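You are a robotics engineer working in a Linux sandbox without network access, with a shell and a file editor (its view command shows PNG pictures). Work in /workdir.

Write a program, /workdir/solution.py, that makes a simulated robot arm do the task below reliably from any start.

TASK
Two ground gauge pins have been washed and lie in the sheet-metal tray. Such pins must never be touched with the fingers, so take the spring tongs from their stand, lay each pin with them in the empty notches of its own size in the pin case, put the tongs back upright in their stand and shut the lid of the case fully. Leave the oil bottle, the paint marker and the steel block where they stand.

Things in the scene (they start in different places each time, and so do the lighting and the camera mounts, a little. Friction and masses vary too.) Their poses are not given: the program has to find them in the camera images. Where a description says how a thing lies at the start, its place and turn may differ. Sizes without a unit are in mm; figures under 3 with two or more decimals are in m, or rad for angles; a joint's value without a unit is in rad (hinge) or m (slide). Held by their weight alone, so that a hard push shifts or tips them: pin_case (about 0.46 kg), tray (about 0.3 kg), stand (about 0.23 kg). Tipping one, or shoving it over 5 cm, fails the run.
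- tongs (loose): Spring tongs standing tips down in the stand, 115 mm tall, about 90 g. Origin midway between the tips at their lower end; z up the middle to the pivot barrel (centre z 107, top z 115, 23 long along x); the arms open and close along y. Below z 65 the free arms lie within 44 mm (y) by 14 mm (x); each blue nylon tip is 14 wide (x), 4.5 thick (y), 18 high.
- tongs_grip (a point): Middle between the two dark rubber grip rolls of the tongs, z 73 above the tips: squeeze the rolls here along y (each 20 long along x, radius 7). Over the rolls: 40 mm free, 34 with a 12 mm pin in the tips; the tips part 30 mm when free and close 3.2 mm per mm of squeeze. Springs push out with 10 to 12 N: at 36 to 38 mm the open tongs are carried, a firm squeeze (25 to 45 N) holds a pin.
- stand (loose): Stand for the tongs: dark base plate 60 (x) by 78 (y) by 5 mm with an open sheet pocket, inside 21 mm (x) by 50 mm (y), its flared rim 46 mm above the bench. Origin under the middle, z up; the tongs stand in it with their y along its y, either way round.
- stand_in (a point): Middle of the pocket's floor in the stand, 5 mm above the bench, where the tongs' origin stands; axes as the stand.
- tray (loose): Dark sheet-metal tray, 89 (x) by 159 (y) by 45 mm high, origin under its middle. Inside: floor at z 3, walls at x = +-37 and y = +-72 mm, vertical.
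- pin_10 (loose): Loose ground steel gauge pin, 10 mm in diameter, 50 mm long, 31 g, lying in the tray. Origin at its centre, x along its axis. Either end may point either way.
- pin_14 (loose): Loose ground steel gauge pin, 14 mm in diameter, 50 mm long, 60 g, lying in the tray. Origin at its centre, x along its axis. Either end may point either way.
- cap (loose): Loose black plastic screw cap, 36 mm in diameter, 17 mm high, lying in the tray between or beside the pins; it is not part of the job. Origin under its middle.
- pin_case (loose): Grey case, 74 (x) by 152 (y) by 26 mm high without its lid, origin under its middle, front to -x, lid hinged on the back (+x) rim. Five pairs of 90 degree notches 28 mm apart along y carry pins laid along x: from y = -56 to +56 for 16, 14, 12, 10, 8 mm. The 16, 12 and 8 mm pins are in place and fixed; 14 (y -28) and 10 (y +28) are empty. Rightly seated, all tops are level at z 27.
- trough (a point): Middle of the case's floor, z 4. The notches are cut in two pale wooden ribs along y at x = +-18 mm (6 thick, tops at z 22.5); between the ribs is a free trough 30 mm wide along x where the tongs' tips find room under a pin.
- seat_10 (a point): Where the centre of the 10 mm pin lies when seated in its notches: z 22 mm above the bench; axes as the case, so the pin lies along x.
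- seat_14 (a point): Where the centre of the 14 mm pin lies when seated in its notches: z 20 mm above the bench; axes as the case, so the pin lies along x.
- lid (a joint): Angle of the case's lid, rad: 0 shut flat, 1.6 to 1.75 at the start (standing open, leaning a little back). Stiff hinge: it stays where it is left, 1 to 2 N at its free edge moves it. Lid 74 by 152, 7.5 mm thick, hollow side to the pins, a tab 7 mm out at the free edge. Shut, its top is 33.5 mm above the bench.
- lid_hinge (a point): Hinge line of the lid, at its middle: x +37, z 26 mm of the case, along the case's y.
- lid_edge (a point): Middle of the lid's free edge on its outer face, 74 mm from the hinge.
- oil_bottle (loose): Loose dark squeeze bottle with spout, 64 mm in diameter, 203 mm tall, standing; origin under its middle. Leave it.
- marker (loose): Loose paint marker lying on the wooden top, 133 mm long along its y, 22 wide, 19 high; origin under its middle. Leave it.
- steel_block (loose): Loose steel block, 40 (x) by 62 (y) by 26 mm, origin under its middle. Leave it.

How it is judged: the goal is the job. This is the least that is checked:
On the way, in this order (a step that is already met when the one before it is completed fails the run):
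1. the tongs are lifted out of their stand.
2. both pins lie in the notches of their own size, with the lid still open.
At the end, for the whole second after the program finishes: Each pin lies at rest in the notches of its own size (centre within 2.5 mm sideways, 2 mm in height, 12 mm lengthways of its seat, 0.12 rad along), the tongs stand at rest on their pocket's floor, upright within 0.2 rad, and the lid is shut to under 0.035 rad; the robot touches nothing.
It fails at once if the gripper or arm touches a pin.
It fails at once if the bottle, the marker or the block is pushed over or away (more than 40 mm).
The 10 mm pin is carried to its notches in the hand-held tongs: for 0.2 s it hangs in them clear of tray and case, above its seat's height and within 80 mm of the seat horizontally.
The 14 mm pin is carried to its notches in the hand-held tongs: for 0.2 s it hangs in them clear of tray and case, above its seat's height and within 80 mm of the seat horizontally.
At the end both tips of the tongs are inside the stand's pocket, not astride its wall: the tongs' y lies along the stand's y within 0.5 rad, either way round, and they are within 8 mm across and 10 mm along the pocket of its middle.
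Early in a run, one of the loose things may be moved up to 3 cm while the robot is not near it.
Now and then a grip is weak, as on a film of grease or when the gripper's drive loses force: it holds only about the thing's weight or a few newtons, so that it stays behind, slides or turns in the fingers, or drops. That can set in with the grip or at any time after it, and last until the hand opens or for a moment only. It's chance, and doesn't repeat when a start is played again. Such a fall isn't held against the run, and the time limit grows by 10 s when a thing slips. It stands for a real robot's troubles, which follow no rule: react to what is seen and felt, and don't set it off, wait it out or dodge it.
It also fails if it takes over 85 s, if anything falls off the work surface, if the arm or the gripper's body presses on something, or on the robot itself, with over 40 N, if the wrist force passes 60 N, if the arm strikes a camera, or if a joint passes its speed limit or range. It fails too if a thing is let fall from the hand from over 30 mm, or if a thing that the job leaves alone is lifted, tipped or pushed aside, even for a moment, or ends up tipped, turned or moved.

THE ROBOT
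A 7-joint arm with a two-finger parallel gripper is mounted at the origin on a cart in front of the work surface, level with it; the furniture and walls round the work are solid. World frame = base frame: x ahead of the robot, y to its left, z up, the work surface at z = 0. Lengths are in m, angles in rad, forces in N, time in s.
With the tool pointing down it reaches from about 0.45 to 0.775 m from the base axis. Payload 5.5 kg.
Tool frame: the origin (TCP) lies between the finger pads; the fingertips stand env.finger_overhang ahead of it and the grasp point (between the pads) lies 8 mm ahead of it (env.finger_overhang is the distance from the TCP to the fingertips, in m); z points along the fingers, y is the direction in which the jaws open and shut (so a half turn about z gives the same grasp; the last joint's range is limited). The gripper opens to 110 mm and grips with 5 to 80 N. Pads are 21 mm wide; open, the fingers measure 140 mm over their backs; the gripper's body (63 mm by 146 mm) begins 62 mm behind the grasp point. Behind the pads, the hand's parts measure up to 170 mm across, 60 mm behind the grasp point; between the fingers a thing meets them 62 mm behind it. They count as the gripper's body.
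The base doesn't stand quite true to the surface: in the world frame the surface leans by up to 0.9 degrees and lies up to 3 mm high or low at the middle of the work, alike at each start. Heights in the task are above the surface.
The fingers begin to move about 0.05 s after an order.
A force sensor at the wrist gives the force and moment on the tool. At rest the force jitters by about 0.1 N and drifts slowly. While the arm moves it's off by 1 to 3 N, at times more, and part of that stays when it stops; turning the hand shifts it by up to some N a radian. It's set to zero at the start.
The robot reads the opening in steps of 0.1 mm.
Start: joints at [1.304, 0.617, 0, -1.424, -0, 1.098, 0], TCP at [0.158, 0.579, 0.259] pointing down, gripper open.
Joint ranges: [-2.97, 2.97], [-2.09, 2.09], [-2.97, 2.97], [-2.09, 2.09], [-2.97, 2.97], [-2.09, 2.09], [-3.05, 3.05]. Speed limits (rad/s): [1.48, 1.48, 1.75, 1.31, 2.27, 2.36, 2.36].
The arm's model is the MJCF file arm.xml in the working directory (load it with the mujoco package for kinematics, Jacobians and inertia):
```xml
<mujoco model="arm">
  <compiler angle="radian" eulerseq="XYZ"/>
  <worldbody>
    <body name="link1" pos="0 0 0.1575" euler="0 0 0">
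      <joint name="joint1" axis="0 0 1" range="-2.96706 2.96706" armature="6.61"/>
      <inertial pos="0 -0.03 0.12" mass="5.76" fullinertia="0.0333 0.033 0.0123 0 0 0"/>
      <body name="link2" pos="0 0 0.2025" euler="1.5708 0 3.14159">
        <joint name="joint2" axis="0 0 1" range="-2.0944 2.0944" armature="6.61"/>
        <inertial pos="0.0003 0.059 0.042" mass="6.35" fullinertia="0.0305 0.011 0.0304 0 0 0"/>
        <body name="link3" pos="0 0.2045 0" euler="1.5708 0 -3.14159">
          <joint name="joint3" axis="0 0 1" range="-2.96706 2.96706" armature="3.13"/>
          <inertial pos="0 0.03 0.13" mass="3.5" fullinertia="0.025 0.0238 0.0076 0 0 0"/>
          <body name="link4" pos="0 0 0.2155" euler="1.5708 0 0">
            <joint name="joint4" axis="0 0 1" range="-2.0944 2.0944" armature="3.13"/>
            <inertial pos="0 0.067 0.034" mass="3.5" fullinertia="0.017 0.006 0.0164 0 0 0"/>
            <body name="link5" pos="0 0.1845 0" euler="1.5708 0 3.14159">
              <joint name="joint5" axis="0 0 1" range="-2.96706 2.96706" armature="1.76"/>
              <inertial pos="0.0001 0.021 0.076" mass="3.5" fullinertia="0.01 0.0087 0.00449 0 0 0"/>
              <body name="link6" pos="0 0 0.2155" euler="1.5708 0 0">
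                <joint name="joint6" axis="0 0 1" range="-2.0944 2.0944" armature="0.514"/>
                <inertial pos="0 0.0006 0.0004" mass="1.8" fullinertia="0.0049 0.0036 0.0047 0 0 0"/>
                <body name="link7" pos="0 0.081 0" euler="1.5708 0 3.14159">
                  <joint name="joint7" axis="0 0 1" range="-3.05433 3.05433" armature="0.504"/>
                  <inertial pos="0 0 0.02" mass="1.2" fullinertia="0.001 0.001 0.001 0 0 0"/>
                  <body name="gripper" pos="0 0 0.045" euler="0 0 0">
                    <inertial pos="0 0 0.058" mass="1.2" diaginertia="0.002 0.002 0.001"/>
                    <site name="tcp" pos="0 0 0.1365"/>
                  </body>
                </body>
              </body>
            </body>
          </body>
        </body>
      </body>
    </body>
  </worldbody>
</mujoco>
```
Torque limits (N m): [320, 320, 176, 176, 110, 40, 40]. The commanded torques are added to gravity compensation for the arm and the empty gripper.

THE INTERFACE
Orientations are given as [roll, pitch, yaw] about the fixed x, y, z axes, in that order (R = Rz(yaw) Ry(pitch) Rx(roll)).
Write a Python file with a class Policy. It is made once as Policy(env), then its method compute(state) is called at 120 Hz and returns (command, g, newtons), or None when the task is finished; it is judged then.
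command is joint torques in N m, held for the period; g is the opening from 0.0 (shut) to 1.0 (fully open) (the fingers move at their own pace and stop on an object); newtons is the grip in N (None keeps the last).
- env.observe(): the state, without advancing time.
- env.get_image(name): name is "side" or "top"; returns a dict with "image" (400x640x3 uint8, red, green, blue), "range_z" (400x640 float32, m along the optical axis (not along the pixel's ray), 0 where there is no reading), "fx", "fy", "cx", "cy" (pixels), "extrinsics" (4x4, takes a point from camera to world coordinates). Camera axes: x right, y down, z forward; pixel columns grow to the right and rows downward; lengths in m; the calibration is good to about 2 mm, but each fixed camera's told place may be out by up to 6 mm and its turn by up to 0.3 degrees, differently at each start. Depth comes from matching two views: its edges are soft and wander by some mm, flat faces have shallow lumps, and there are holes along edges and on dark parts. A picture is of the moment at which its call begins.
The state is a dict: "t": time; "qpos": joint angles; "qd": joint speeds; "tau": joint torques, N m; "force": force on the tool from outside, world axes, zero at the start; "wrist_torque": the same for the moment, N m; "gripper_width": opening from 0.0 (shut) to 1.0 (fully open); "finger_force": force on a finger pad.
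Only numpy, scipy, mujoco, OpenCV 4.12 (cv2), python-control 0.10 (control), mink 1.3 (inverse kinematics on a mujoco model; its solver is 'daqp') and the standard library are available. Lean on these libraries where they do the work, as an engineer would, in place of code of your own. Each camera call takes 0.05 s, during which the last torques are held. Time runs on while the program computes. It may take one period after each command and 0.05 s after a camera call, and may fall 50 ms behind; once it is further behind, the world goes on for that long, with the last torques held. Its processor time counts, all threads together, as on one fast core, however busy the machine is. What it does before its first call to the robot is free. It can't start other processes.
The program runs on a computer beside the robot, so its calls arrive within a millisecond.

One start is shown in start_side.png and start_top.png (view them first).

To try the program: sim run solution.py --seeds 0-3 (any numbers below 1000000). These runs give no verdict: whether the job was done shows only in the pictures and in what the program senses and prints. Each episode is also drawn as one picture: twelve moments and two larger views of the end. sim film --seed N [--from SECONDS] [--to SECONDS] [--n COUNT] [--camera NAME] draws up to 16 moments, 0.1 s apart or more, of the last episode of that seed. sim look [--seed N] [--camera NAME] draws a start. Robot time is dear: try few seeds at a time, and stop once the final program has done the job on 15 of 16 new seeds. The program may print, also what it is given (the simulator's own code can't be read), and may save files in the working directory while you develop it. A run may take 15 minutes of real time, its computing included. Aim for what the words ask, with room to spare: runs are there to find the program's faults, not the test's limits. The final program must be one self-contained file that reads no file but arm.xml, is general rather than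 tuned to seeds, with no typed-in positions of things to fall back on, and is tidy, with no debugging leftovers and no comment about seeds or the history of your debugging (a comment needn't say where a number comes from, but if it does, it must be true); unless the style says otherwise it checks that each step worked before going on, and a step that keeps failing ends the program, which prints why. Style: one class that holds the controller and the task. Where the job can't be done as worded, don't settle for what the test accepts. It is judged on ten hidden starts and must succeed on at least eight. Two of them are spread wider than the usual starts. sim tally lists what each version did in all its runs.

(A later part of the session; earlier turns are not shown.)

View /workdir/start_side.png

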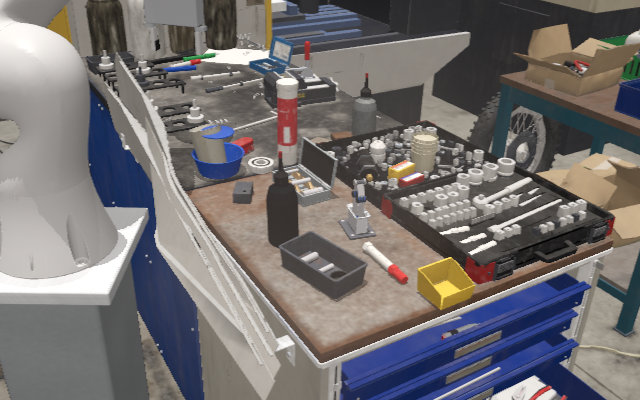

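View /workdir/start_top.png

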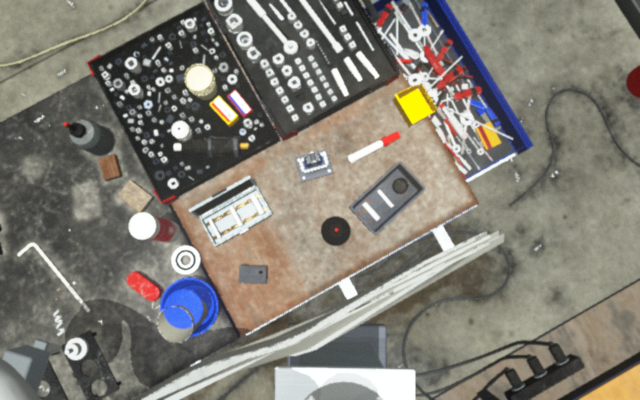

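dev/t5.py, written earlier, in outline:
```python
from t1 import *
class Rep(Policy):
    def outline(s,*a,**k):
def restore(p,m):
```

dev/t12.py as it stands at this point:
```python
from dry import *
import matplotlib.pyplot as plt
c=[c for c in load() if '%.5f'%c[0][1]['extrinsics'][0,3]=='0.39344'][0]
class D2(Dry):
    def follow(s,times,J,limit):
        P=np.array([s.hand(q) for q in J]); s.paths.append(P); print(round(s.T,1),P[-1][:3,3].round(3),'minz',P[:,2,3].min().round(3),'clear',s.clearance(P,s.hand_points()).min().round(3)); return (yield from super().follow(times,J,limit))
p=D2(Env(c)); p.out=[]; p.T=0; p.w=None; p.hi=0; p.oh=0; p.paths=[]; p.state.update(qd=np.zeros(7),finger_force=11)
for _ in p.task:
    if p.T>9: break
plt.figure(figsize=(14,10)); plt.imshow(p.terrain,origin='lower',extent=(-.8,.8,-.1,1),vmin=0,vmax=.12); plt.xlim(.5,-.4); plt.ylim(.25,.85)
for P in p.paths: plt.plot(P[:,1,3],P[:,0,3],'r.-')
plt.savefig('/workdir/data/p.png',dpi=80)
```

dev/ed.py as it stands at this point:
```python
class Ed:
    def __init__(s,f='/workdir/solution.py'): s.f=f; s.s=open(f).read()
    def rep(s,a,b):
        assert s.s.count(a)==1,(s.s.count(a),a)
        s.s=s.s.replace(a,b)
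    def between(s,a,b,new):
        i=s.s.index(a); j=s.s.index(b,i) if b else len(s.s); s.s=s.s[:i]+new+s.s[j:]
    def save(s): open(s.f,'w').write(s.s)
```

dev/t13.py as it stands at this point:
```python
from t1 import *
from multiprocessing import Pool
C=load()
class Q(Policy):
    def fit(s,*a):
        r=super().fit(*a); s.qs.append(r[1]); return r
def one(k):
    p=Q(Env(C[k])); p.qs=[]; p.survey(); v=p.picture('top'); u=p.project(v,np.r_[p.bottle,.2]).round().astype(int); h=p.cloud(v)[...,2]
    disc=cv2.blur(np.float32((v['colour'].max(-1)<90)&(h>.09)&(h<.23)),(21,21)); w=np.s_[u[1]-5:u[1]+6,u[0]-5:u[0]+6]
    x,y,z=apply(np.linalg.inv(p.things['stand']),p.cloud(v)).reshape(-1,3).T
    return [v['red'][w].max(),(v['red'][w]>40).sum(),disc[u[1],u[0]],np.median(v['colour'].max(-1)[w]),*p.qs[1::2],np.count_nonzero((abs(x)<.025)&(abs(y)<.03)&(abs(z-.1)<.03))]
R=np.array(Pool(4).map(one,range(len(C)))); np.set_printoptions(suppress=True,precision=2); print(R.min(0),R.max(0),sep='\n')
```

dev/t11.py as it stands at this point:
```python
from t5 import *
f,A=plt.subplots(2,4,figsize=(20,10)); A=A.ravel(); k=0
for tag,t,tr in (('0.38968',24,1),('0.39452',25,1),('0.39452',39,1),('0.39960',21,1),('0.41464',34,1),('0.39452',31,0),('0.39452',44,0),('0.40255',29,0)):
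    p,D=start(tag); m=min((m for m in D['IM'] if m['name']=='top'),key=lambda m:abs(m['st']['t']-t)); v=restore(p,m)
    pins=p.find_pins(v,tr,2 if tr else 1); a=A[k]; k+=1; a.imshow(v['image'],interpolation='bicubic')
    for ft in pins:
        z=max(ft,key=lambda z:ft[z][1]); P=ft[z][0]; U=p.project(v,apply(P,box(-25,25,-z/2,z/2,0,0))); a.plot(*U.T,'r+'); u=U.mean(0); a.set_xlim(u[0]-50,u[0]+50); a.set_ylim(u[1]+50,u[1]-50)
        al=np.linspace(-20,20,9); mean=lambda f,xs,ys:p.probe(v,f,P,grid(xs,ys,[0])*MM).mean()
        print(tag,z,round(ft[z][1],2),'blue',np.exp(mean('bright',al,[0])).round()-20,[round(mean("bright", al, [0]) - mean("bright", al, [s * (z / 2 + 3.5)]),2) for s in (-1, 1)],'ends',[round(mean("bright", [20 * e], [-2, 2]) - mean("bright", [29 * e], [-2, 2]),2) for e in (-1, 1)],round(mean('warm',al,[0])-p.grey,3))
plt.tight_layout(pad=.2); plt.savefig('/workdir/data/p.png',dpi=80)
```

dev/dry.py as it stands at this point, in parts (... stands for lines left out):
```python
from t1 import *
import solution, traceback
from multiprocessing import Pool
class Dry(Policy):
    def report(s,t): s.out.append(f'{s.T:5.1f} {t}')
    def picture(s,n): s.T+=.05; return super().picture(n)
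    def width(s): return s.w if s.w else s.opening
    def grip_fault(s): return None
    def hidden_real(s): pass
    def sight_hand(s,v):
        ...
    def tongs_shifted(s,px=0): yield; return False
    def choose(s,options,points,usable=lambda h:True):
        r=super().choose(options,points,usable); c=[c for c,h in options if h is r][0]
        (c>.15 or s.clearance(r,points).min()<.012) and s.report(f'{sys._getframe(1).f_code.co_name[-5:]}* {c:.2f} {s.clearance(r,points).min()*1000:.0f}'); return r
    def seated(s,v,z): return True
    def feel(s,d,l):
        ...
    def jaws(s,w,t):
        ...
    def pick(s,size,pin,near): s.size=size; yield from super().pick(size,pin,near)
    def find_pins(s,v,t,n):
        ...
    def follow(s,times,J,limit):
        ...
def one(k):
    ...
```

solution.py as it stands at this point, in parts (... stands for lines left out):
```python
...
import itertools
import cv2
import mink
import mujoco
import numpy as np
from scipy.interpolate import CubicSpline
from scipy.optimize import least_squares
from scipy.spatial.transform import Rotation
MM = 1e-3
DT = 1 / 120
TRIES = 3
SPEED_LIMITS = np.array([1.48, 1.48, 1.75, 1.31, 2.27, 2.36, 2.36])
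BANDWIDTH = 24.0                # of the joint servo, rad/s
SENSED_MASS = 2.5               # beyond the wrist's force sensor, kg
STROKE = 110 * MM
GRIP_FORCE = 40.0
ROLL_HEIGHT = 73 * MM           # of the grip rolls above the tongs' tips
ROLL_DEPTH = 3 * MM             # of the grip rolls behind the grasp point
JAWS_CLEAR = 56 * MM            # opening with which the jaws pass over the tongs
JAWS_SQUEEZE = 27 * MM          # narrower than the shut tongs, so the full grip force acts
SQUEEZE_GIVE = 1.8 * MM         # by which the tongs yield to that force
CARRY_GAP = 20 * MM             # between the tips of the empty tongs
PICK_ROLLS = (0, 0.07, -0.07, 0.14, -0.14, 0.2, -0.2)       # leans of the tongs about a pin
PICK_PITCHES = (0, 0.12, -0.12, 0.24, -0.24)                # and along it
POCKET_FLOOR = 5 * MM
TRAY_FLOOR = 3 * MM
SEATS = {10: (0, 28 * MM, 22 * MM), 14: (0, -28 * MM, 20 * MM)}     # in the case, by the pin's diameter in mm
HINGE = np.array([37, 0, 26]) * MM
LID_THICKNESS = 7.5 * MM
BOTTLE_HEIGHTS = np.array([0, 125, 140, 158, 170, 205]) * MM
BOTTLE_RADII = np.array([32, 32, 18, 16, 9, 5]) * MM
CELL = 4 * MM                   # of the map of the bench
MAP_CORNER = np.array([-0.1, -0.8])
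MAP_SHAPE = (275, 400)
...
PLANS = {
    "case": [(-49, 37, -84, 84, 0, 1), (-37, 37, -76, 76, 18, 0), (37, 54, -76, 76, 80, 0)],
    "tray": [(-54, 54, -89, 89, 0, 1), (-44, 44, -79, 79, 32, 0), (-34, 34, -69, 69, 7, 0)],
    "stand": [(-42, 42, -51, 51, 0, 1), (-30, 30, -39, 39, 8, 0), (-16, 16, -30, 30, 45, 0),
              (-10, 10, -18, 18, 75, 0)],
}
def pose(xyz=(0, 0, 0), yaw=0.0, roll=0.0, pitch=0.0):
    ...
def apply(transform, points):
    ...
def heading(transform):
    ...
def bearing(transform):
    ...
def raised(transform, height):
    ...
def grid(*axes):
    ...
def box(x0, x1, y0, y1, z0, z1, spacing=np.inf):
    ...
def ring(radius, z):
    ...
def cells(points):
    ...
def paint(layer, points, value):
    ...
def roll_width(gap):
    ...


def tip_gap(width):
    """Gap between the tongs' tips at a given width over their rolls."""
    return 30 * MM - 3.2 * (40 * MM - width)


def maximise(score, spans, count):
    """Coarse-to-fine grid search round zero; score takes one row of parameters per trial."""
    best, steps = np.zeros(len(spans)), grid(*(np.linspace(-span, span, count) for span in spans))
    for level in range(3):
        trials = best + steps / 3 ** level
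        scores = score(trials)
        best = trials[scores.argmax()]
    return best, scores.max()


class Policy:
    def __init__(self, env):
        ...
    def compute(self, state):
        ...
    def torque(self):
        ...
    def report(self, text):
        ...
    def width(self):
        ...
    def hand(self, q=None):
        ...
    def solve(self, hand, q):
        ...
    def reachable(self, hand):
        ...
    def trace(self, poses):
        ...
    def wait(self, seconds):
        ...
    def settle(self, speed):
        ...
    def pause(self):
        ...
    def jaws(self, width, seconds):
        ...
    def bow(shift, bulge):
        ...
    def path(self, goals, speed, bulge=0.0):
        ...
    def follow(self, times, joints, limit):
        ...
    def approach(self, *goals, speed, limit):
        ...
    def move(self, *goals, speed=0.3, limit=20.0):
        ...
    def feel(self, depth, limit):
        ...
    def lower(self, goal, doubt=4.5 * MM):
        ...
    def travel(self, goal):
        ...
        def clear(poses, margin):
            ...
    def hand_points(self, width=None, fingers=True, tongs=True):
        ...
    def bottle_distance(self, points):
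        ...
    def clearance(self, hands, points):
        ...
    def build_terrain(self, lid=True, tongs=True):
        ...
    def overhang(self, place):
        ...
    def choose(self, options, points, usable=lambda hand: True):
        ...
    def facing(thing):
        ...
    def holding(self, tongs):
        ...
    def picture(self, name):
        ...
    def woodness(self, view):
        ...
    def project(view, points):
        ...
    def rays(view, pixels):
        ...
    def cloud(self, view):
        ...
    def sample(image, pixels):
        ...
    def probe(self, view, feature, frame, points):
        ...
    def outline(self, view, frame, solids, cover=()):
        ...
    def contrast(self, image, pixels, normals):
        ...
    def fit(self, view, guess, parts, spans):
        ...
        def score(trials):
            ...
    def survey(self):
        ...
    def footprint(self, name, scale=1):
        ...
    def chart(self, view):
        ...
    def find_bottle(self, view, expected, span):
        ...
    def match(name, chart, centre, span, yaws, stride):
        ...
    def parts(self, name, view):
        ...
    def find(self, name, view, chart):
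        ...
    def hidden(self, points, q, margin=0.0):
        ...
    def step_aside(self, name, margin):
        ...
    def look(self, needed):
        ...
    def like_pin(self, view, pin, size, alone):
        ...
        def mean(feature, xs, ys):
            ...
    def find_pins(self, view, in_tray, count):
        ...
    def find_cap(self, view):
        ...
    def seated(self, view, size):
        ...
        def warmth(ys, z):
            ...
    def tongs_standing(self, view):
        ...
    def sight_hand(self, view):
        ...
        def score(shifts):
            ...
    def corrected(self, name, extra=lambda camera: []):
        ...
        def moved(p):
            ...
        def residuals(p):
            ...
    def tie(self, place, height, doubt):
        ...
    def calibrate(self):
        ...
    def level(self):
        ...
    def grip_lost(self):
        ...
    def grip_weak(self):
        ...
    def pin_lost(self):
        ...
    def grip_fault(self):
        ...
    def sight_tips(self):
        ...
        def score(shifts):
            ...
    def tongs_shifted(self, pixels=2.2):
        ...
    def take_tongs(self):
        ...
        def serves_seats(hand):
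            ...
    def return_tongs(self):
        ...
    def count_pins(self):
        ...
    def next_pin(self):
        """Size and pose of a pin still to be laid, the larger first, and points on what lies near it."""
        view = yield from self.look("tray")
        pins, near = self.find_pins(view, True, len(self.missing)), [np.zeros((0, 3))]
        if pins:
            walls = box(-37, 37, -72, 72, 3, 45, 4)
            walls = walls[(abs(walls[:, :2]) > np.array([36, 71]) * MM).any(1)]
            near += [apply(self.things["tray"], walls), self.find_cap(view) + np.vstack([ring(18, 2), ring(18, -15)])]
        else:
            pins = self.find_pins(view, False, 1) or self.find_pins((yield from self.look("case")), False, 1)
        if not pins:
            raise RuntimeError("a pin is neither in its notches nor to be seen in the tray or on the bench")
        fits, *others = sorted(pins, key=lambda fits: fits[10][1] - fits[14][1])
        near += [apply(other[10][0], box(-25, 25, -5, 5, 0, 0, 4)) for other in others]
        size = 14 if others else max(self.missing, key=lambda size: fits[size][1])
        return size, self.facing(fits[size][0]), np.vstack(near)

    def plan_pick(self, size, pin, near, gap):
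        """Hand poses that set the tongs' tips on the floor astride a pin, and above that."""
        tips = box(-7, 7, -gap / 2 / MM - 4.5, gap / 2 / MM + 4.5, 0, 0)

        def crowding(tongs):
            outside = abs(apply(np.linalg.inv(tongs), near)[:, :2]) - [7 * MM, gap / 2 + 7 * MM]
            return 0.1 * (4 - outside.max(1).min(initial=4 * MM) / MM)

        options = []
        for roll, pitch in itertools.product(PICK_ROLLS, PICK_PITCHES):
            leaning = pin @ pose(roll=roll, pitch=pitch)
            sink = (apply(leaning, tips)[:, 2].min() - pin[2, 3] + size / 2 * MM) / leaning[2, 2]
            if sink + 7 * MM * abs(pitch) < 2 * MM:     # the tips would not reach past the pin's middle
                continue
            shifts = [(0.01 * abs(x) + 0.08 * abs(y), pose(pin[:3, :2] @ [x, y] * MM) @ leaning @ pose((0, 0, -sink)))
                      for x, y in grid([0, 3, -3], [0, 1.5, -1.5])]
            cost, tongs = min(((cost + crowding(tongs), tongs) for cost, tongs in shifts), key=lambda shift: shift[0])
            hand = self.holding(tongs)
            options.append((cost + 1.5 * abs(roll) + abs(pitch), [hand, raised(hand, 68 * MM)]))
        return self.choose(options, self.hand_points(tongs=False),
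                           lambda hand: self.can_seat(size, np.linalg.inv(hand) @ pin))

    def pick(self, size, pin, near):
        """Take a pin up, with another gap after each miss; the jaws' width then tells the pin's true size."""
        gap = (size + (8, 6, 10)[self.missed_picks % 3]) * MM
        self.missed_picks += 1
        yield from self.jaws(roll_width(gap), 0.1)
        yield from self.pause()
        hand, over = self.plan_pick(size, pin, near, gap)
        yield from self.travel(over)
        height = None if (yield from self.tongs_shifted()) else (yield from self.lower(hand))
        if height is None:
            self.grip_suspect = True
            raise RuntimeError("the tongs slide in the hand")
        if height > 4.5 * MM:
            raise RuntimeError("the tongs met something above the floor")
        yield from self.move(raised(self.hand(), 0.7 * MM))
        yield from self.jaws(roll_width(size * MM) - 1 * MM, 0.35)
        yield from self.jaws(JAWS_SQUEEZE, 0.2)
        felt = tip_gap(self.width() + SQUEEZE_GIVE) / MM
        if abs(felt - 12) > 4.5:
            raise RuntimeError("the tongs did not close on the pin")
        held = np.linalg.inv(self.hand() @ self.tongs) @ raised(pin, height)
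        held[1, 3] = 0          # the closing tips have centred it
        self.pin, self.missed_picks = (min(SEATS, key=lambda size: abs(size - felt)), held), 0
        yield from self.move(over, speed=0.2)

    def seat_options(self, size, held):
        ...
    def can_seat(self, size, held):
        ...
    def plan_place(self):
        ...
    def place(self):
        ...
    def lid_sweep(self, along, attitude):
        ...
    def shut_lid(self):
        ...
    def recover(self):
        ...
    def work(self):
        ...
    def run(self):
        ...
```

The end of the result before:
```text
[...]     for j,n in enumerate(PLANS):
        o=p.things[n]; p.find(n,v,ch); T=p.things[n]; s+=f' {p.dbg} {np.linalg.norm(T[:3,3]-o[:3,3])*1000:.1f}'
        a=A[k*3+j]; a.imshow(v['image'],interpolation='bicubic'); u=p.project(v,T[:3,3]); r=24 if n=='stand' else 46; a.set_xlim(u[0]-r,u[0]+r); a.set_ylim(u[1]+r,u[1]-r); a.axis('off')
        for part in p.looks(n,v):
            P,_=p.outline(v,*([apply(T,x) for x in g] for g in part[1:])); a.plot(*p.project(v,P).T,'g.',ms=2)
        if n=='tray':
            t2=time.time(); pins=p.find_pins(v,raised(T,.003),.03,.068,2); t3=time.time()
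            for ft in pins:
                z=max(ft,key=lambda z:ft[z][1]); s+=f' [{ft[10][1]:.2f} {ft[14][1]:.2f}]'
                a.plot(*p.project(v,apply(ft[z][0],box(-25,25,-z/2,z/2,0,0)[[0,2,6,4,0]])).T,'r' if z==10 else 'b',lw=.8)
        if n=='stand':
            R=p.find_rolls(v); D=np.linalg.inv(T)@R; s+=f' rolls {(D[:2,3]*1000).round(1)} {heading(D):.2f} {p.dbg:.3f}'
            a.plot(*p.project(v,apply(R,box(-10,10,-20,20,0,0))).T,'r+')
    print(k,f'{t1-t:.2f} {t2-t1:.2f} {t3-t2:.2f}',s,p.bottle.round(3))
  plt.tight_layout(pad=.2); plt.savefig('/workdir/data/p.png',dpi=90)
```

```bash
cd /workdir && cat > dev/t11.py <<'E'
from t5 import *
p,D=start('0.38605')
for e in D['EV']: print(e)
f,A=plt.subplots(2,3,figsize=(18,12)); A=A.ravel(); k=0
L=D['L']
for m in D['IM']:
    if m['name']=='top' and m['tongs'] is not None and k<3:
        v=restore(p,m); p.find('tray',v,p.chart(v)); T=p.things['tray']; Ti=np.linalg.inv(T)
        pins=p.find_pins(v,True,2); cap=p.find_cap(v)
        print(m['st']['t'],'tray',T[:3,3].round(4),heading(T),'cap',(apply(Ti,cap)*1e3).round(1),'bottle',(apply(Ti,[*p.bottle,0])*1e3).round())
        a=A[k]; k+=1; a.imshow(v['image'],interpolation='bicubic'); u=p.project(v,T[:3,3]); a.set_xlim(u[0]-45,u[0]+45); a.set_ylim(u[1]+45,u[1]-45)
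        for z,c in((3,'g'),(45,'y')): a.plot(*p.project(v,apply(T,box(-37,37,-72,72,z,z)[[0,2,6,4,0]])).T,c,lw=.7)
        for ft in pins:
            for z in (10,14):
                P=Ti@ft[z][0]; print('  ',z,(P[:3,3]*1e3).round(1),round(heading(P),2),round(ft[z][1],2))
            z=max(ft,key=lambda z:ft[z][1]); a.plot(*p.project(v,apply(ft[z][0],box(-25,25,-z/2,z/2,0,0)[[0,2,6,4,0]])).T,'r',lw=.7)
        p.build_terrain()
        def look(n): return v; yield
        p.look=look
        try: next(p.next_pin())
        except StopIteration as s: size,pin,near=s.value
        for g in (8,6,10,4):
            p.opening=roll_width((size+g)*MM); p.state=dict(p.state,gripper_width=p.opening/STROKE)
            h,o=p.plan_pick(size,pin,near,(size+g)*MM); t=Ti@h@p.tongs
            print('   gap',g,(t[:3,3]*1e3).round(1),'z axis',t[:3,2].round(2),'y',t[:3,1].round(2))
k=3
for m in D['IM']:
    if m['name']=='side' and m['tongs'] is not None and m['st']['t']>20 and k<6:
        v=restore(p,m); a=A[k]; k+=1; a.imshow(v['image'],interpolation='bicubic'); t=p.hand(m['st']['qpos'])@p.tongs; u=p.project(v,t[:3,3]); a.set_xlim(u[0]-60,u[0]+60); a.set_ylim(u[1]+60,u[1]-60); a.set_title(m['st']['t'])
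        for z,c in((45,'y'),): a.plot(*p.project(v,apply(T,box(-37,37,-72,72,z,z)[[0,2,6,4,0]])).T,c,lw=.7)
plt.tight_layout(pad=.2); plt.savefig('data/p.png',dpi=80)
E
OMP_NUM_THREADS=1 python dev/t11.py
```

View /workdir/data/p.png

```text
(8.5417, 'z 0.6')
(14.975, 'tips [-0.4 -0.4]')
(14.975, 'the tongs are in hand')
(17.9417, 'tips [-0.2  0. ]')
(19.2667, 'z 38.2')
(19.2667, 'the tongs met something above the floor; trying again')
(20.0167, 'tips [ 2.2 -1.2]')
(21.1167, 'tips [ 0.2 -1.9]')
(22.2083, 'the tongs have shifted in the hand by [0.  4.  1.4] mm')
(26.1583, 'tips [ 0.7 -0.1]')
(27.4833, 'z 38.2')
(27.4833, 'the tongs met something above the floor; trying again')
(28.6, 'tips [ 2.  -1.3]')
(29.7, 'tips [ 0.1 -1.9]')
(30.7917, 'the tongs have shifted in the hand by [-0.1  3.6  1.8] mm')
(34.6, 'tips [0.3 0.3]')
(35.8833, 'z 39.0')
(35.8833, 'giving up: the tongs met something above the floor')
15.0417 tray [ 0.6025 -0.1786  0.    ] 0.5485185185185184 cap [-8.  0. 18.] bottle [  9. 150.   0.]
   10 [-5.2 45.1  8. ] 0.52 0.5
   14 [-5.8 45.2 10. ] 0.52 0.42
   10 [ 21.7 -28.4   8. ] 1.45 0.38
   14 [ 21.9 -27.7  10. ] 1.46 0.45
   gap 8 [ 20.  -30.5   3. ] z axis [0. 0. 1.] y [ 0.99 -0.11  0.  ]
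   gap 6 [ 20.  -30.5   3. ] z axis [0. 0. 1.] y [ 0.99 -0.11  0.  ]
   gap 10 [ 20.  -30.5   3. ] z axis [0. 0. 1.] y [ 0.99 -0.11  0.  ]
   gap 4 [ 20.4 -27.6   3. ] z axis [0. 0. 1.] y [ 0.99 -0.11  0.  ]
22.225 tray [ 0.6025 -0.1786  0.    ] 0.5485185185185184 cap [ 4. 28. 18.] bottle [  9. 149.   0.]
   10 [-3.2 46.6  8. ] 0.52 0.45
   14 [-4.  46.4 10. ] 0.52 0.38
   10 [ 22.2 -28.5   8. ] 1.52 0.37
   14 [ 21.8 -27.3  10. ] 1.5 0.43
   gap 8 [ 20.3 -27.2   3. ] z axis [ 0. -0.  1.] y [ 1.   -0.07 -0.  ]
   gap 6 [ 20.3 -27.2   3. ] z axis [ 0. -0.  1.] y [ 1.   -0.07 -0.  ]
   gap 10 [ 20.3 -27.2   3. ] z axis [ 0. -0.  1.] y [ 1.   -0.07 -0.  ]
   gap 4 [ 20.3 -27.2   3. ] z axis [ 0. -0.  1.] y [ 1.   -0.07 -0.  ]
24.15 tray [ 0.6024 -0.1786  0.    ] 0.5514814814814812 cap [-8.  0. 18.] bottle [ 10. 149.   0.]
   10 [-4.8 44.7  8. ] 0.52 0.55
   14 [-5.4 44.8 10. ] 0.51 0.46
   10 [ 22.  -28.6   8. ] 1.46 0.43
   14 [ 21.9 -28.   10. ] 1.46 0.48
   gap 8 [ 21.9 -28.    3. ] z axis [0. 0. 1.] y [ 0.99 -0.11 -0.  ]
   gap 6 [ 20.1 -30.9   3. ] z axis [0. 0. 1.] y [ 0.99 -0.11 -0.  ]
   gap 10 [ 21.6 -31.    3. ] z axis [0. 0. 1.] y [ 0.99 -0.11 -0.  ]
   gap 4 [ 20.4 -27.9   3. ] z axis [0. 0. 1.] y [ 0.99 -0.11 -0.  ]
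```

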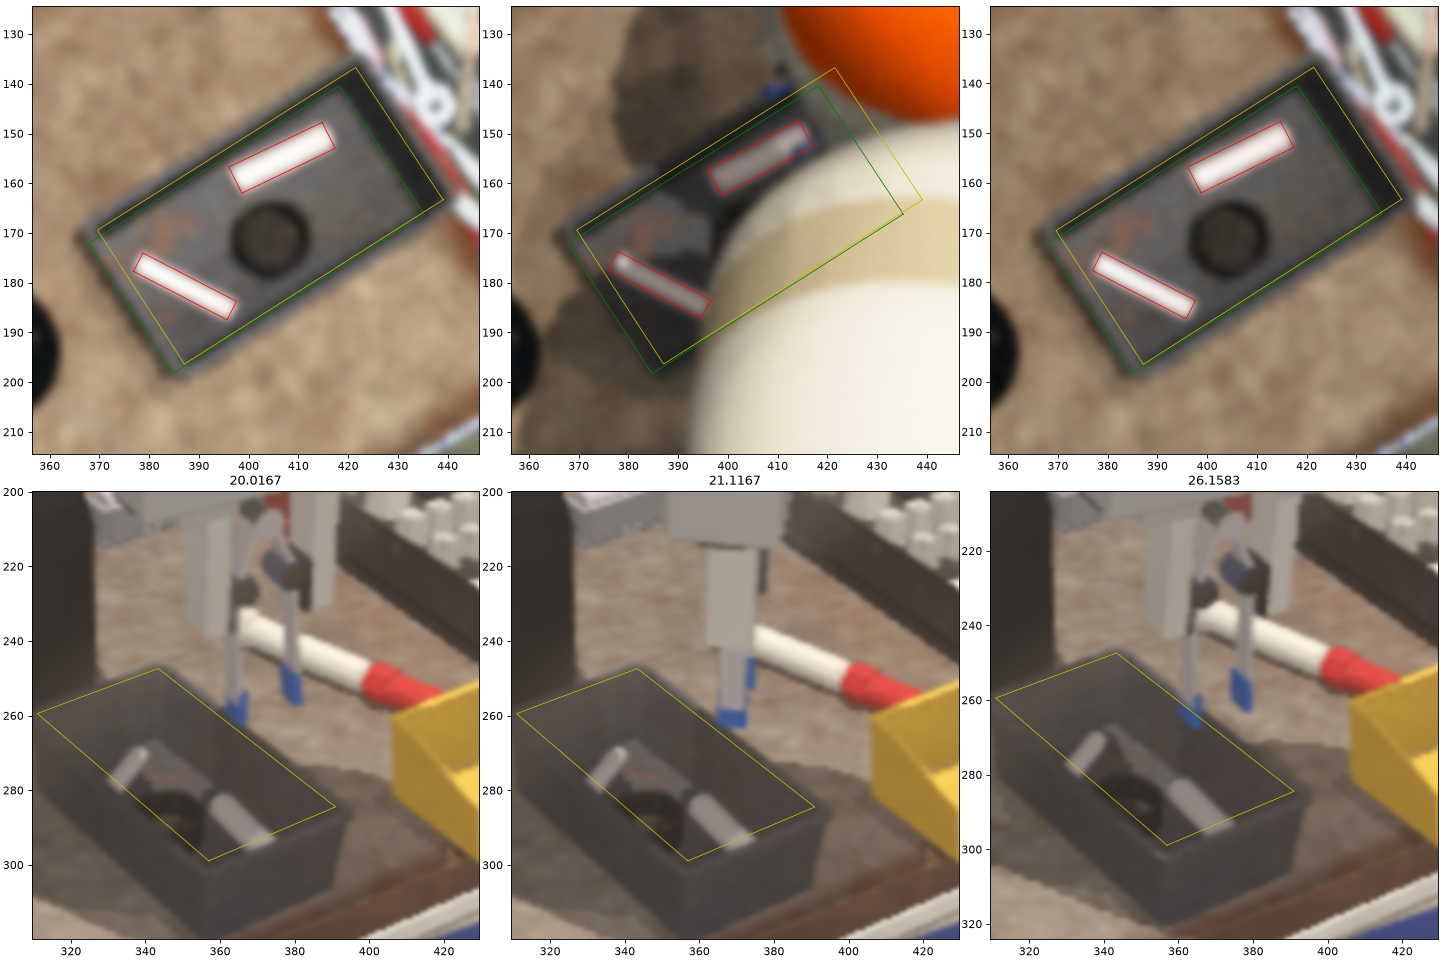

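```bash
cd /workdir && cat > dev/t12.py <<'E'
from t5 import *
p,D=start('0.38605'); L=D['L']
ms=[m for m in D['IM'] if m['name']=='side' and m['tongs'] is not None]
for t0,t1 in((17.9,19.4),(26.1,27.6),(34.6,35.9)):
    m=min(ms,key=lambda m:abs(m['st']['t']-t0)); restore(p,m); Ti=np.linalg.inv(p.things['tray'])
    for r in L[(L[:,0]>t0+.2)&(L[:,0]<t1)][::8]:
        t=Ti@p.hand(r[13:20])@p.tongs
        print(f'{r[0]:.2f}',(t[:3,3]*1e3).round(1),'F',(Ti[:3,:3]@r[1:4]).round(1),'w',r[7].round(1),r[9].round(1),'hand y',(Ti@p.hand(r[13:20]))[:3,1].round(2))
    print()
f,A=plt.subplots(1,2,figsize=(20,10))
for a,m in zip(A,[min(ms,key=lambda m:abs(m['st']['t']-t)) for t in(17.9,34.6)]):
    v=restore(p,m); a.imshow(np.clip(v['image']*1.8/255,0,1),interpolation='bicubic'); T=p.things['tray']; u=p.project(v,T[:3,3]+[0,0,.05]); a.set_xlim(u[0]-60,u[0]+60); a.set_ylim(u[1]+60,u[1]-60)
    a.plot(*p.project(v,apply(T,box(-44.5,44.5,-79.5,79.5,45,45)[[0,2,6,4,0]])).T,'y',lw=.7)
    a.plot(*p.project(v,apply(T,box(-39,39,-74,74,0,0)[[0,2,6,4,0]])).T,'g',lw=.7)
    a.plot(*p.project(v,apply(T@pose((.0219,-.028,.01),1.46),box(-25,25,0,0,0,0))).T,'r+')
plt.tight_layout(pad=.2); plt.savefig('data/p.png',dpi=80)
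E
OMP_NUM_THREADS=1 python dev/t12.py; cat dev/t7.py
```

View /workdir/data/p.png

```text
18.10 [ 20.  -30.6  70.9] F [-2.3 -0.7 -0.2] w 37.7 10.8 hand y [ 0.99 -0.11  0.  ]
18.17 [ 20.  -30.5  70.1] F [-2.5 -0.9 -0.1] w 37.7 10.8 hand y [ 0.99 -0.11  0.  ]
18.23 [ 20.  -30.6  68.2] F [-2.  -0.3  0.5] w 37.7 10.8 hand y [ 0.99 -0.11  0.  ]
18.30 [ 20.  -30.5  64.9] F [-1.2 -0.8  1.1] w 37.7 10.8 hand y [ 0.99 -0.11 -0.  ]
18.37 [ 20.  -30.5  60.3] F [-2.  -1.5  0.2] w 37.7 10.8 hand y [ 0.99 -0.11 -0.  ]
18.43 [ 20.  -30.5  54.6] F [-1.6 -1.4  0.2] w 37.7 10.8 hand y [ 0.99 -0.11 -0.  ]
18.50 [ 20.  -30.5  48. ] F [-1.2 -0.5 -0. ] w 37.7 10.8 hand y [ 0.99 -0.11 -0.  ]
18.57 [ 19.9 -30.5  41.4] F [-4.9  0.3 -2.6] w 37.7 7.5 hand y [ 0.99 -0.11 -0.  ]
18.63 [ 20.2 -30.7  41.5] F [-1.8 -0.8 -1.3] w 37.7 10.8 hand y [ 0.99 -0.11  0.  ]
18.70 [ 20.1 -30.5  42.7] F [-1.2 -1.1 -2.7] w 37.7 10.8 hand y [ 0.99 -0.11  0.  ]
18.77 [ 20.  -30.5  44.7] F [-1.8 -0.8 -0.7] w 37.7 10.8 hand y [ 0.99 -0.11  0.  ]
18.83 [ 19.9 -30.4  44.5] F [-2.2 -0.7 -1. ] w 37.7 10.8 hand y [ 0.99 -0.11 -0.  ]
18.90 [ 20.  -30.4  44.5] F [-1.9 -0.8 -0.6] w 37.7 10.8 hand y [ 0.99 -0.11 -0.  ]
18.97 [ 20.  -30.5  44.3] F [-2.  -0.6 -0.4] w 37.7 10.8 hand y [ 0.99 -0.11 -0.  ]
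19.03 [ 20.  -30.5  43.9] F [-1.8 -0.5 -0.3] w 37.7 10.8 hand y [ 0.99 -0.11 -0.  ]
19.10 [ 20.  -30.5  43.2] F [-2.4 -0.8 -0.3] w 37.7 10.8 hand y [ 0.99 -0.11  0.  ]
19.17 [ 20.  -30.5  42.4] F [-2.4 -0.6 -1. ] w 37.7 10.8 hand y [ 0.99 -0.11 -0.  ]
19.23 [ 20.  -30.5  41.5] F [-1.9 -0.6 -1. ] w 37.7 10.8 hand y [ 0.99 -0.11 -0.  ]
19.30 [ 20.1 -30.6  41.4] F [-2.3 -0.1 -0.4] w 37.7 10.7 hand y [ 0.99 -0.11  0.  ]
19.37 [ 20.  -30.6  41.3] F [-1.9 -0.5  0.8] w 37.7 10.6 hand y [ 0.99 -0.11  0.  ]

26.31 [ 20.2 -30.9  70.9] F [-2.  -0.7 -0.1] w 37.2 11.0 hand y [ 0.99 -0.11 -0.05]
26.38 [ 20.1 -30.8  70.2] F [-2.3 -0.7  0.2] w 37.2 11.0 hand y [ 0.99 -0.11 -0.05]
26.44 [ 20.1 -30.9  68.4] F [-1.8 -0.8  0. ] w 37.2 11.0 hand y [ 0.99 -0.11 -0.05]
26.51 [ 20.1 -30.8  65.4] F [-2.8 -1.  -0.2] w 37.2 11.0 hand y [ 0.99 -0.11 -0.05]
26.57 [ 20.1 -30.8  60.9] F [-1.7 -0.7  0.3] w 37.2 11.0 hand y [ 0.99 -0.11 -0.05]
26.64 [ 20.1 -30.8  55.4] F [-1.6  0.4  0. ] w 37.2 11.0 hand y [ 0.99 -0.11 -0.05]
26.71 [ 20.1 -30.8  48.8] F [-2.8 -0.8 -0.3] w 37.2 11.0 hand y [ 0.99 -0.11 -0.05]
26.77 [ 20.  -30.8  41.9] F [-4.3 -1.7  4.9] w 37.1 5.8 hand y [ 0.99 -0.11 -0.05]
26.84 [ 20.2 -31.   41.6] F [-1.9  0.1 -0.3] w 37.1 9.7 hand y [ 0.99 -0.11 -0.05]
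26.91 [ 20.1 -30.9  42.3] F [-1.7 -0.5 -3.5] w 37.1 9.7 hand y [ 0.99 -0.11 -0.05]
26.98 [ 20.1 -30.9  44.8] F [-1.6 -1.3  2.4] w 37.1 9.7 hand y [ 0.99 -0.11 -0.05]
27.04 [ 20.1 -30.8  44.5] F [-1.8 -0.7 -1. ] w 37.1 9.7 hand y [ 0.99 -0.11 -0.05]
27.11 [ 20.1 -30.8  44.6] F [-1.9 -0.5 -0.6] w 37.1 9.7 hand y [ 0.99 -0.11 -0.05]
27.18 [ 20.1 -30.8  44.4] F [-1.7 -0.3 -0.4] w 37.1 9.7 hand y [ 0.99 -0.11 -0.05]
27.24 [ 20.1 -30.8  44. ] F [-2.1 -0.8 -0.5] w 37.1 9.7 hand y [ 0.99 -0.11 -0.05]
27.31 [ 20.1 -30.8  43.3] F [-2.1 -0.9 -0.7] w 37.1 9.7 hand y [ 0.99 -0.11 -0.05]
27.38 [ 20.1 -30.8  42.6] F [-2.  -0.5 -0.7] w 37.1 9.7 hand y [ 0.99 -0.11 -0.05]
27.44 [ 20.1 -30.8  41.7] F [-1.9 -0.4 -1. ] w 37.1 9.7 hand y [ 0.99 -0.11 -0.05]
27.51 [ 20.1 -30.9  41.4] F [-0.5 -2.   2.3] w 37.1 9.6 hand y [ 0.99 -0.11 -0.05]
27.57 [ 20.1 -30.9  41.4] F [-1.7 -0.6  0.6] w 37.1 9.6 hand y [ 0.99 -0.11 -0.05]

34.81 [ 20.4 -28.   70.3] F [-1.8 -1.3  0.1] w 38.4 8.2 hand y [ 0.99 -0.11 -0.1 ]
34.88 [ 20.4 -28.   68.7] F [-2.  -1.1  0.1] w 38.4 8.2 hand y [ 0.99 -0.11 -0.1 ]
34.94 [ 20.4 -28.   65.8] F [-2.2 -0.3  0.1] w 38.4 8.2 hand y [ 0.99 -0.11 -0.1 ]
35.01 [ 20.4 -28.   61.5] F [-1.1 -0.8 -0.6] w 38.4 8.2 hand y [ 0.99 -0.11 -0.1 ]
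35.08 [ 20.4 -27.9  56.1] F [-1.7 -0.8  0.3] w 38.4 8.2 hand y [ 0.99 -0.11 -0.1 ]
35.14 [ 20.4 -28.   49.7] F [-1.4 -0.7  0.7] w 38.4 8.2 hand y [ 0.99 -0.11 -0.1 ]
35.21 [ 20.3 -28.   42.7] F [-5.9 -0.1  9.5] w 38.4 5.0 hand y [ 0.99 -0.11 -0.1 ]
35.27 [ 20.3 -28.2  41.9] F [-1.3 -2.3  4.9] w 38.2 8.6 hand y [ 0.99 -0.11 -0.1 ]
35.34 [ 20.4 -28.2  41.8] F [-2.9 -1.1 -3.8] w 38.2 8.3 hand y [ 0.99 -0.11 -0.1 ]
35.41 [ 20.5 -28.1  44.8] F [-1.8 -0.2  4. ] w 38.4 8.3 hand y [ 0.99 -0.11 -0.1 ]
35.48 [ 20.5 -27.9  44.4] F [-1.8 -0.3 -1.5] w 38.4 8.3 hand y [ 0.99 -0.11 -0.1 ]
35.54 [ 20.5 -27.9  44.5] F [-1.7 -0.6 -0.6] w 38.4 8.3 hand y [ 0.99 -0.11 -0.1 ]
35.61 [ 20.4 -27.9  44.5] F [-2.2 -0.7 -0.6] w 38.4 8.3 hand y [ 0.99 -0.11 -0.1 ]
35.67 [ 20.4 -27.9  44.1] F [-1.8 -1.  -0.8] w 38.4 8.3 hand y [ 0.99 -0.11 -0.1 ]
35.74 [ 20.4 -28.   43.5] F [-1.7 -0.9 -0.6] w 38.4 8.3 hand y [ 0.99 -0.11 -0.1 ]
35.81 [ 20.4 -28.   42.8] F [-1.6 -0.5 -0.4] w 38.4 8.3 hand y [ 0.99 -0.11 -0.1 ]
35.88 [ 20.4 -28.   41.9] F [-2.  -0.7  0.8] w 38.4 8.2 hand y [ 0.99 -0.11 -0.1 ]

from t1 import *
from multiprocessing import Pool
C=load()
def one(k):
    p=Policy(Env(C[k])); p.survey(); v=p.picture('top'); T=p.things['tray']
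    pins=p.find_pins(v,raised(T,.003),.032,.068,2)
    ring=np.array([(np.cos(a),np.sin(a),0) for a in np.arange(0,6.28,.3)]); G=grid(np.arange(-20,21,2),np.arange(-56,57,2),[18])*MM
    m=lambda r:p.sample(v['bright'],p.project(v,apply(T,G[:,None]+ring*r*MM))).mean(1)
    sc=m(21.5)-m(14.5); cap=apply(T,G[sc.argmax()]); s=f'{k} cap {sc.max():.2f} n{len(pins)} '
    for i,f in enumerate(pins):
        z=max(f,key=lambda z:f[z][1]); P=f[z][0]; tips=apply(P,box(-7,7,-z/2-8.5,z/2+8.5,0,0,2)); o=pins[1-i]; zo=max(o,key=lambda z:o[z][1])
        l=apply(np.linalg.inv(o[zo][0]),tips); d=np.hypot(np.maximum(abs(l[:,0])-.025,0),np.maximum(abs(l[:,1])-zo/2000,0)).min()
        w=apply(np.linalg.inv(T),tips)
        s+=f' | {z} q{f[z][1]:.2f} d{f[14][1]-f[10][1]:+.2f} cap {np.linalg.norm(tips[:,:2]-cap[:2],axis=1).min()*1000-18:4.1f} pin {d*1000:4.1f} wall {(np.array([.037,.072])-abs(w[:,:2])).min()*1000:4.1f}'
    return s
for r in Pool(4).map(one,range(len(C))): print(r)
```

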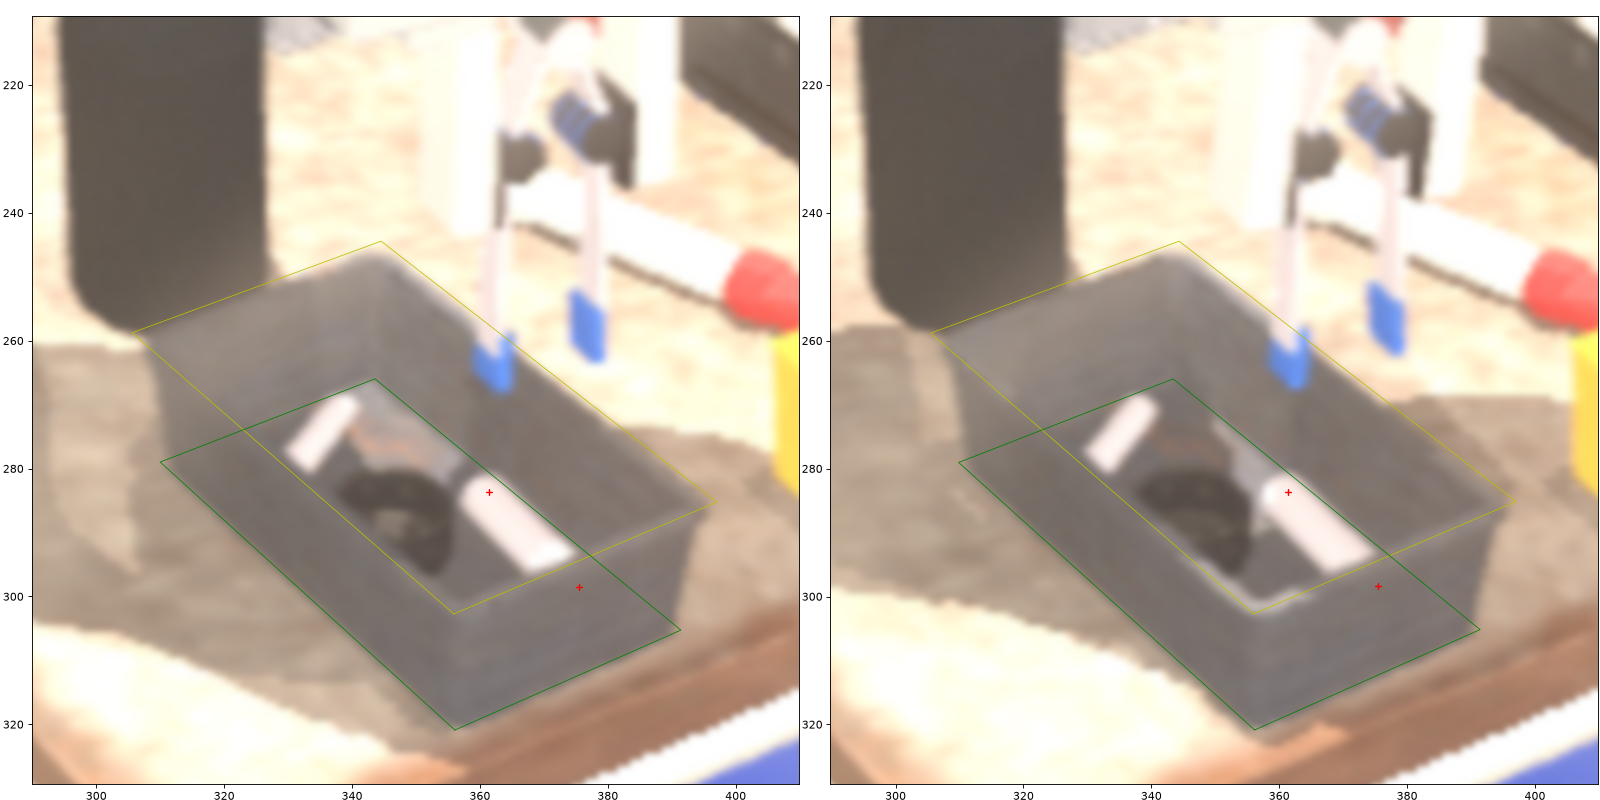

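```bash
cd /workdir && cp solution.py dev/solution_v11.py && cat > /tmp/e.py <<'E'
import sys; sys.path.insert(0,'/workdir/dev')
from ed import Ed
e=Ed()
e.rep('''            near += [apply(self.things["tray"], walls), self.find_cap(view) + np.vstack([ring(18, 2), ring(18, -15)])]
''','''            rim = walls[walls[:, 2] > 44 * MM]
            rim[:, :2] -= 3 * MM * np.sign(rim[:, :2])      # a tip may graze a wall but must not land on the rim
            near.append(apply(self.things["tray"], np.vstack([walls, rim])))
            near.append(self.find_cap(view) + np.vstack([ring(18, 2), ring(18, -15)]))
''')
e.between('    def plan_pick(','        height = None if (yield from self.tongs_shifted())','''    def crowding(self, tongs, gap, near):
        """Cost of a lack of room for either arm of tongs that go down their own axis; it grows after a miss."""
        x, y, z = apply(np.linalg.inv(tongs), near).T / MM
        room = np.maximum(abs(x) - 7, abs(y) - gap / 2 / MM - np.interp(z, (8, 10), (4.5, 7)))
        return sum(tightness(room[side].min(initial=np.inf) - min(self.missed_picks, 2)) for side in (y < 0, y >= 0))

    def straddle(self, size, pin, near):
        """The gap and the offset of the tips that best share the room beside a pin, which yields if it is grazed."""
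        low, slacks, options = near[near[:, 2] < pin[2, 3] + 15 * MM], np.arange(6 if self.missed_picks else 5), []
        for along, left, right in grid([0, 3, -3], slacks, slacks):
            gap, offset = (size + left + right) * MM, np.array([along, (left - right) / 2, 0]) * MM
            cost = 0.01 * (abs(along) - left - right) + tightness(left + 1) + tightness(right + 1)
            options.append((cost + self.crowding(pin @ pose(offset - [0, 0, size / 2 * MM]), gap, low), gap, offset))
        return min(options, key=lambda option: option[0])[1:]

    def plan_pick(self, size, pin, near):
        """The tips' gap, and hand poses: with the tips on the floor astride a pin, before that and after it."""
        gap, offset = self.straddle(size, pin, near)
        tips, options = box(-7, 7, -gap / 2 / MM - 4.5, gap / 2 / MM + 4.5, 0, 0), []
        for roll, pitch in itertools.product(PICK_ROLLS, PICK_PITCHES):
            leaning = pin @ pose(offset, roll=roll, pitch=pitch)
            sink = (apply(leaning, tips)[:, 2].min() - pin[2, 3] + size / 2 * MM) / leaning[2, 2]
            if sink + 7 * MM * abs(pitch) < 2 * MM:     # the tips would not reach past the pin's middle
                continue
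            tongs = leaning @ pose((0, 0, -sink))
            hands = [self.holding(tongs), self.holding(tongs @ pose((0, 0, 68 * MM)))]
            cost = self.crowding(tongs, gap, near) + 1.5 * abs(roll) + abs(pitch)
            options.append((cost, [*hands, raised(hands[0], 68 * MM)]))
        return gap, *self.choose(options, self.hand_points(roll_width(gap), tongs=False),
                                 lambda hand: self.can_seat(size, np.linalg.inv(hand) @ pin))

    def pick(self, size, pin, near):
        """Take a pin up; the jaws' width then tells its true size."""
        yield from self.pause()
        gap, hand, entry, over = self.plan_pick(size, pin, near)
        self.missed_picks += 1
        yield from self.jaws(roll_width(gap), 0.1)
        yield from self.travel(entry)
''')
e.rep('''def maximise(''','''def tightness(room):
    """Cost of having so many mm of room beside a tip of the tongs."""
    return 0.04 * max(0.0, 4 - room) ** 2


def maximise(''')
e.save()
E
python /tmp/e.py && cat > dev/t13.py <<'E'
from t5 import *
from multiprocessing import Pool
def plans(p,v,tag):
    T=p.things['tray']; Ti=np.linalg.inv(T); s=tag
    def look(n): return v; yield
    p.look=look
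    try: next(p.next_pin())
    except StopIteration as e: size,pin,near=e.value
    for miss in (0,1,2):
        p.missed_picks=miss; t0=time.process_time()
        g,h,en,o=p.plan_pick(size,pin,near); t=h@p.tongs; l=np.linalg.inv(pin)@t
        s+=f' | gap {g*1e3-size:.0f} off {(p.straddle(size,pin,near)[1][:2]*1e3).round(1)} lean {l[:2,2].round(2)} crowd {p.crowding(t,g,near):.2f} cpu {time.process_time()-t0:.2f}'
    return s
p,D=start('0.38605')
for m in D['IM']:
    if m['name']=='top' and m['tongs'] is not None and abs(m['st']['t']-15)<1:
        v=restore(p,m); p.build_terrain(); print(plans(p,v,'210'))
E
OMP_NUM_THREADS=1 python dev/t13.py
python - <<'E'
s=open('/workdir/dev/dry.py').read()
s=s.replace("    def seated(s,v,z)","""    def plan_pick(s,size,pin,near):
        r=super().plan_pick(size,pin,near); t=r[1]@s.tongs; l=np.linalg.inv(pin)@t; c=s.crowding(t,r[0],near)
        if r[0]*1e3-size<7.5 or c>.1: s.report(f'PICK* {size} gap {r[0]*1e3-size:.0f} lean {l[:2,2].round(2)} crowd {c:.2f}')
        return r
    def seated(s,v,z)""")
open('/workdir/dev/dry.py','w').write(s)
E
OMP_NUM_THREADS=1 python dev/dry.py
```

```text
210 | gap 5 off [ 3.  -1.5] lean [ 0.   -0.14] crowd 0.42 cpu 0.09 | gap 5 off [ 3.  -2.5] lean [ 0.   -0.14] crowd 0.42 cpu 0.10 | gap 5 off [ 3.  -2.5] lean [ 0.   -0.14] crowd 0.72 cpu 0.11
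0 cpu 9.2 max 0.7 hi 0.09 oh 0.01 |  43.5 the job is done
1 cpu 9.3 max 0.6 hi 0.17 oh 0.00 |  46.2 the job is done
2 cpu 9.4 max 0.6 hi 0.15 oh 0.03 |  44.2 the job is done
3 cpu 9.9 max 0.6 hi 0.15 oh 0.01 |  12.8 _pick* 0.24 14 | 43.0 the job is done
4 cpu 8.1 max 0.6 hi 0.16 oh 0.01 |  42.2 the job is done
5 cpu 9.0 max 0.6 hi 0.15 oh 0.02 |  45.2 the job is done
6 cpu 9.7 max 0.6 hi 0.15 oh 0.03 |  40.7 t_lid* 0.36 17 | 46.4 the job is done
7 cpu 8.9 max 0.5 hi 0.09 oh 0.00 |  44.4 the job is done
8 cpu 9.2 max 0.6 hi 0.15 oh 0.03 |  17.6 place* 0.18 19 | 38.8 t_lid* 0.18 45 | 44.7 the job is done
9 cpu 9.4 max 0.6 hi 0.17 oh 0.06 |  45.4 the job is done
10 cpu 9.1 max 0.7 hi 0.09 oh 0.01 |  22.7 SLOW 1.5 | 46.4 the job is done
11 cpu 8.9 max 0.5 hi 0.17 oh 0.01 |  13.0 _pick* 0.21 12 | 45.7 the job is done
12 cpu 8.9 max 0.6 hi 0.12 oh 0.00 |  13.9 PICK* 14 gap 7 lean [0. 0.] crowd 0.03 | 45.5 the job is done
13 cpu 8.8 max 0.5 hi 0.08 oh 0.01 |  45.0 the job is done
14 cpu 8.3 max 0.6 hi 0.09 oh 0.01 |  43.5 the job is done
15 cpu 9.6 max 0.6 hi 0.07 oh 0.03 |  20.7 _pick* 0.23 12 | 20.7 PICK* 10 gap 6 lean [-0.    0.14] crowd 0.02 | 41.8 the job is done
16 cpu 8.6 max 0.5 hi 0.10 oh 0.02 |  44.1 the job is done
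17 cpu 8.2 max 0.5 hi 0.14 oh 0.00 |  44.0 the job is done
18 cpu 9.9 max 0.7 hi 0.07 oh 0.01 |  43.9 the job is done
19 cpu 8.7 max 0.6 hi 0.09 oh 0.08 |  44.9 the job is done
20 cpu 8.7 max 0.6 hi 0.15 oh 0.05 |  44.9 the job is done
21 cpu 9.1 max 0.5 hi 0.15 oh 0.02 |  20.9 TIGHT* -37@52 ends 26,26 | 42.3 the job is done
22 cpu 9.5 max 0.6 hi 0.18 oh 0.01 |  21.1 SLOW 1.4 | 46.1 the job is done
23 cpu 9.0 max 0.6 hi 0.17 oh 0.01 |   3.7 SLOW 1.5 | 46.0 the job is done
24 cpu 9.2 max 0.7 hi 0.15 oh 0.06 |   3.5 SLOW 1.5 | 43.3 the job is done
25 cpu 8.4 max 0.5 hi 0.15 oh 0.00 |   3.6 SLOW 1.5 | 45.1 the job is done
26 cpu 8.6 max 0.5 hi 0.25 oh 0.02 |  16.7 place* 0.18 24 | 45.1 the job is done
27 cpu 8.3 max 0.5 hi 0.09 oh 0.02 |  43.6 the job is done
28 cpu 8.2 max 0.5 hi 0.16 oh 0.02 |   3.5 level* 0.21 22 | 45.5 the job is done
29 cpu 7.8 max 0.5 hi 0.09 oh 0.00 |  11.9 _pick* 0.23 12 | 11.9 PICK* 14 gap 6 lean [-0.    0.14] crowd 0.02 | 41.6 the job is done
30 cpu 8.3 max 0.5 hi 0.09 oh 0.02 |  44.4 the job is done
31 cpu 8.6 max 0.5 hi 0.09 oh 0.01 |  44.5 the job is done
32 cpu 8.7 max 0.5 hi 0.15 oh 0.03 |   4.3 SLOW 1.4 | 45.0 the job is done
33 cpu 9.8 max 0.6 hi 0.15 oh 0.02 |  45.2 the job is done
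34 cpu 8.6 max 0.7 hi 0.16 oh 0.02 |  42.2 the job is done
35 cpu 8.1 max 0.6 hi 0.09 oh 0.04 |  45.3 the job is done
36 cpu 8.6 max 0.6 hi 0.09 oh 0.00 |  44.2 the job is done
37 cpu 7.9 max 0.5 hi 0.16 oh 0.00 |  43.6 the job is done
38 cpu 10.4 max 0.8 hi 0.15 oh 0.04 |  48.5 the job is done
39 cpu 9.3 max 0.5 hi 0.16 oh 0.00 |  46.7 the job is done
40 cpu 9.6 max 0.7 hi 0.15 oh 0.01 |  42.1 the job is done
41 cpu 8.3 max 0.5 hi 0.09 oh 0.00 |  41.2 the job is done
42 cpu 8.7 max 0.5 hi 0.08 oh 0.00 |  12.6 _pick* 0.17 14 | 12.6 PICK* 14 gap 7 lean [-0.   -0.07] crowd 0.07 | 43.8 the job is done
43 cpu 8.8 max 0.6 hi 0.15 oh 0.00 |  43.1 the job is done
44 cpu 9.9 max 0.8 hi 0.15 oh 0.03 |   3.8 SLOW 2.2 | 46.8 the job is done
45 cpu 8.4 max 0.6 hi 0.10 oh 0.00 |  44.5 the job is done
46 cpu 9.3 max 0.5 hi 0.10 oh 0.00 |  44.2 the job is done
47 cpu 9.5 max 0.5 hi 0.19 oh 0.01 |  45.5 the job is done
```

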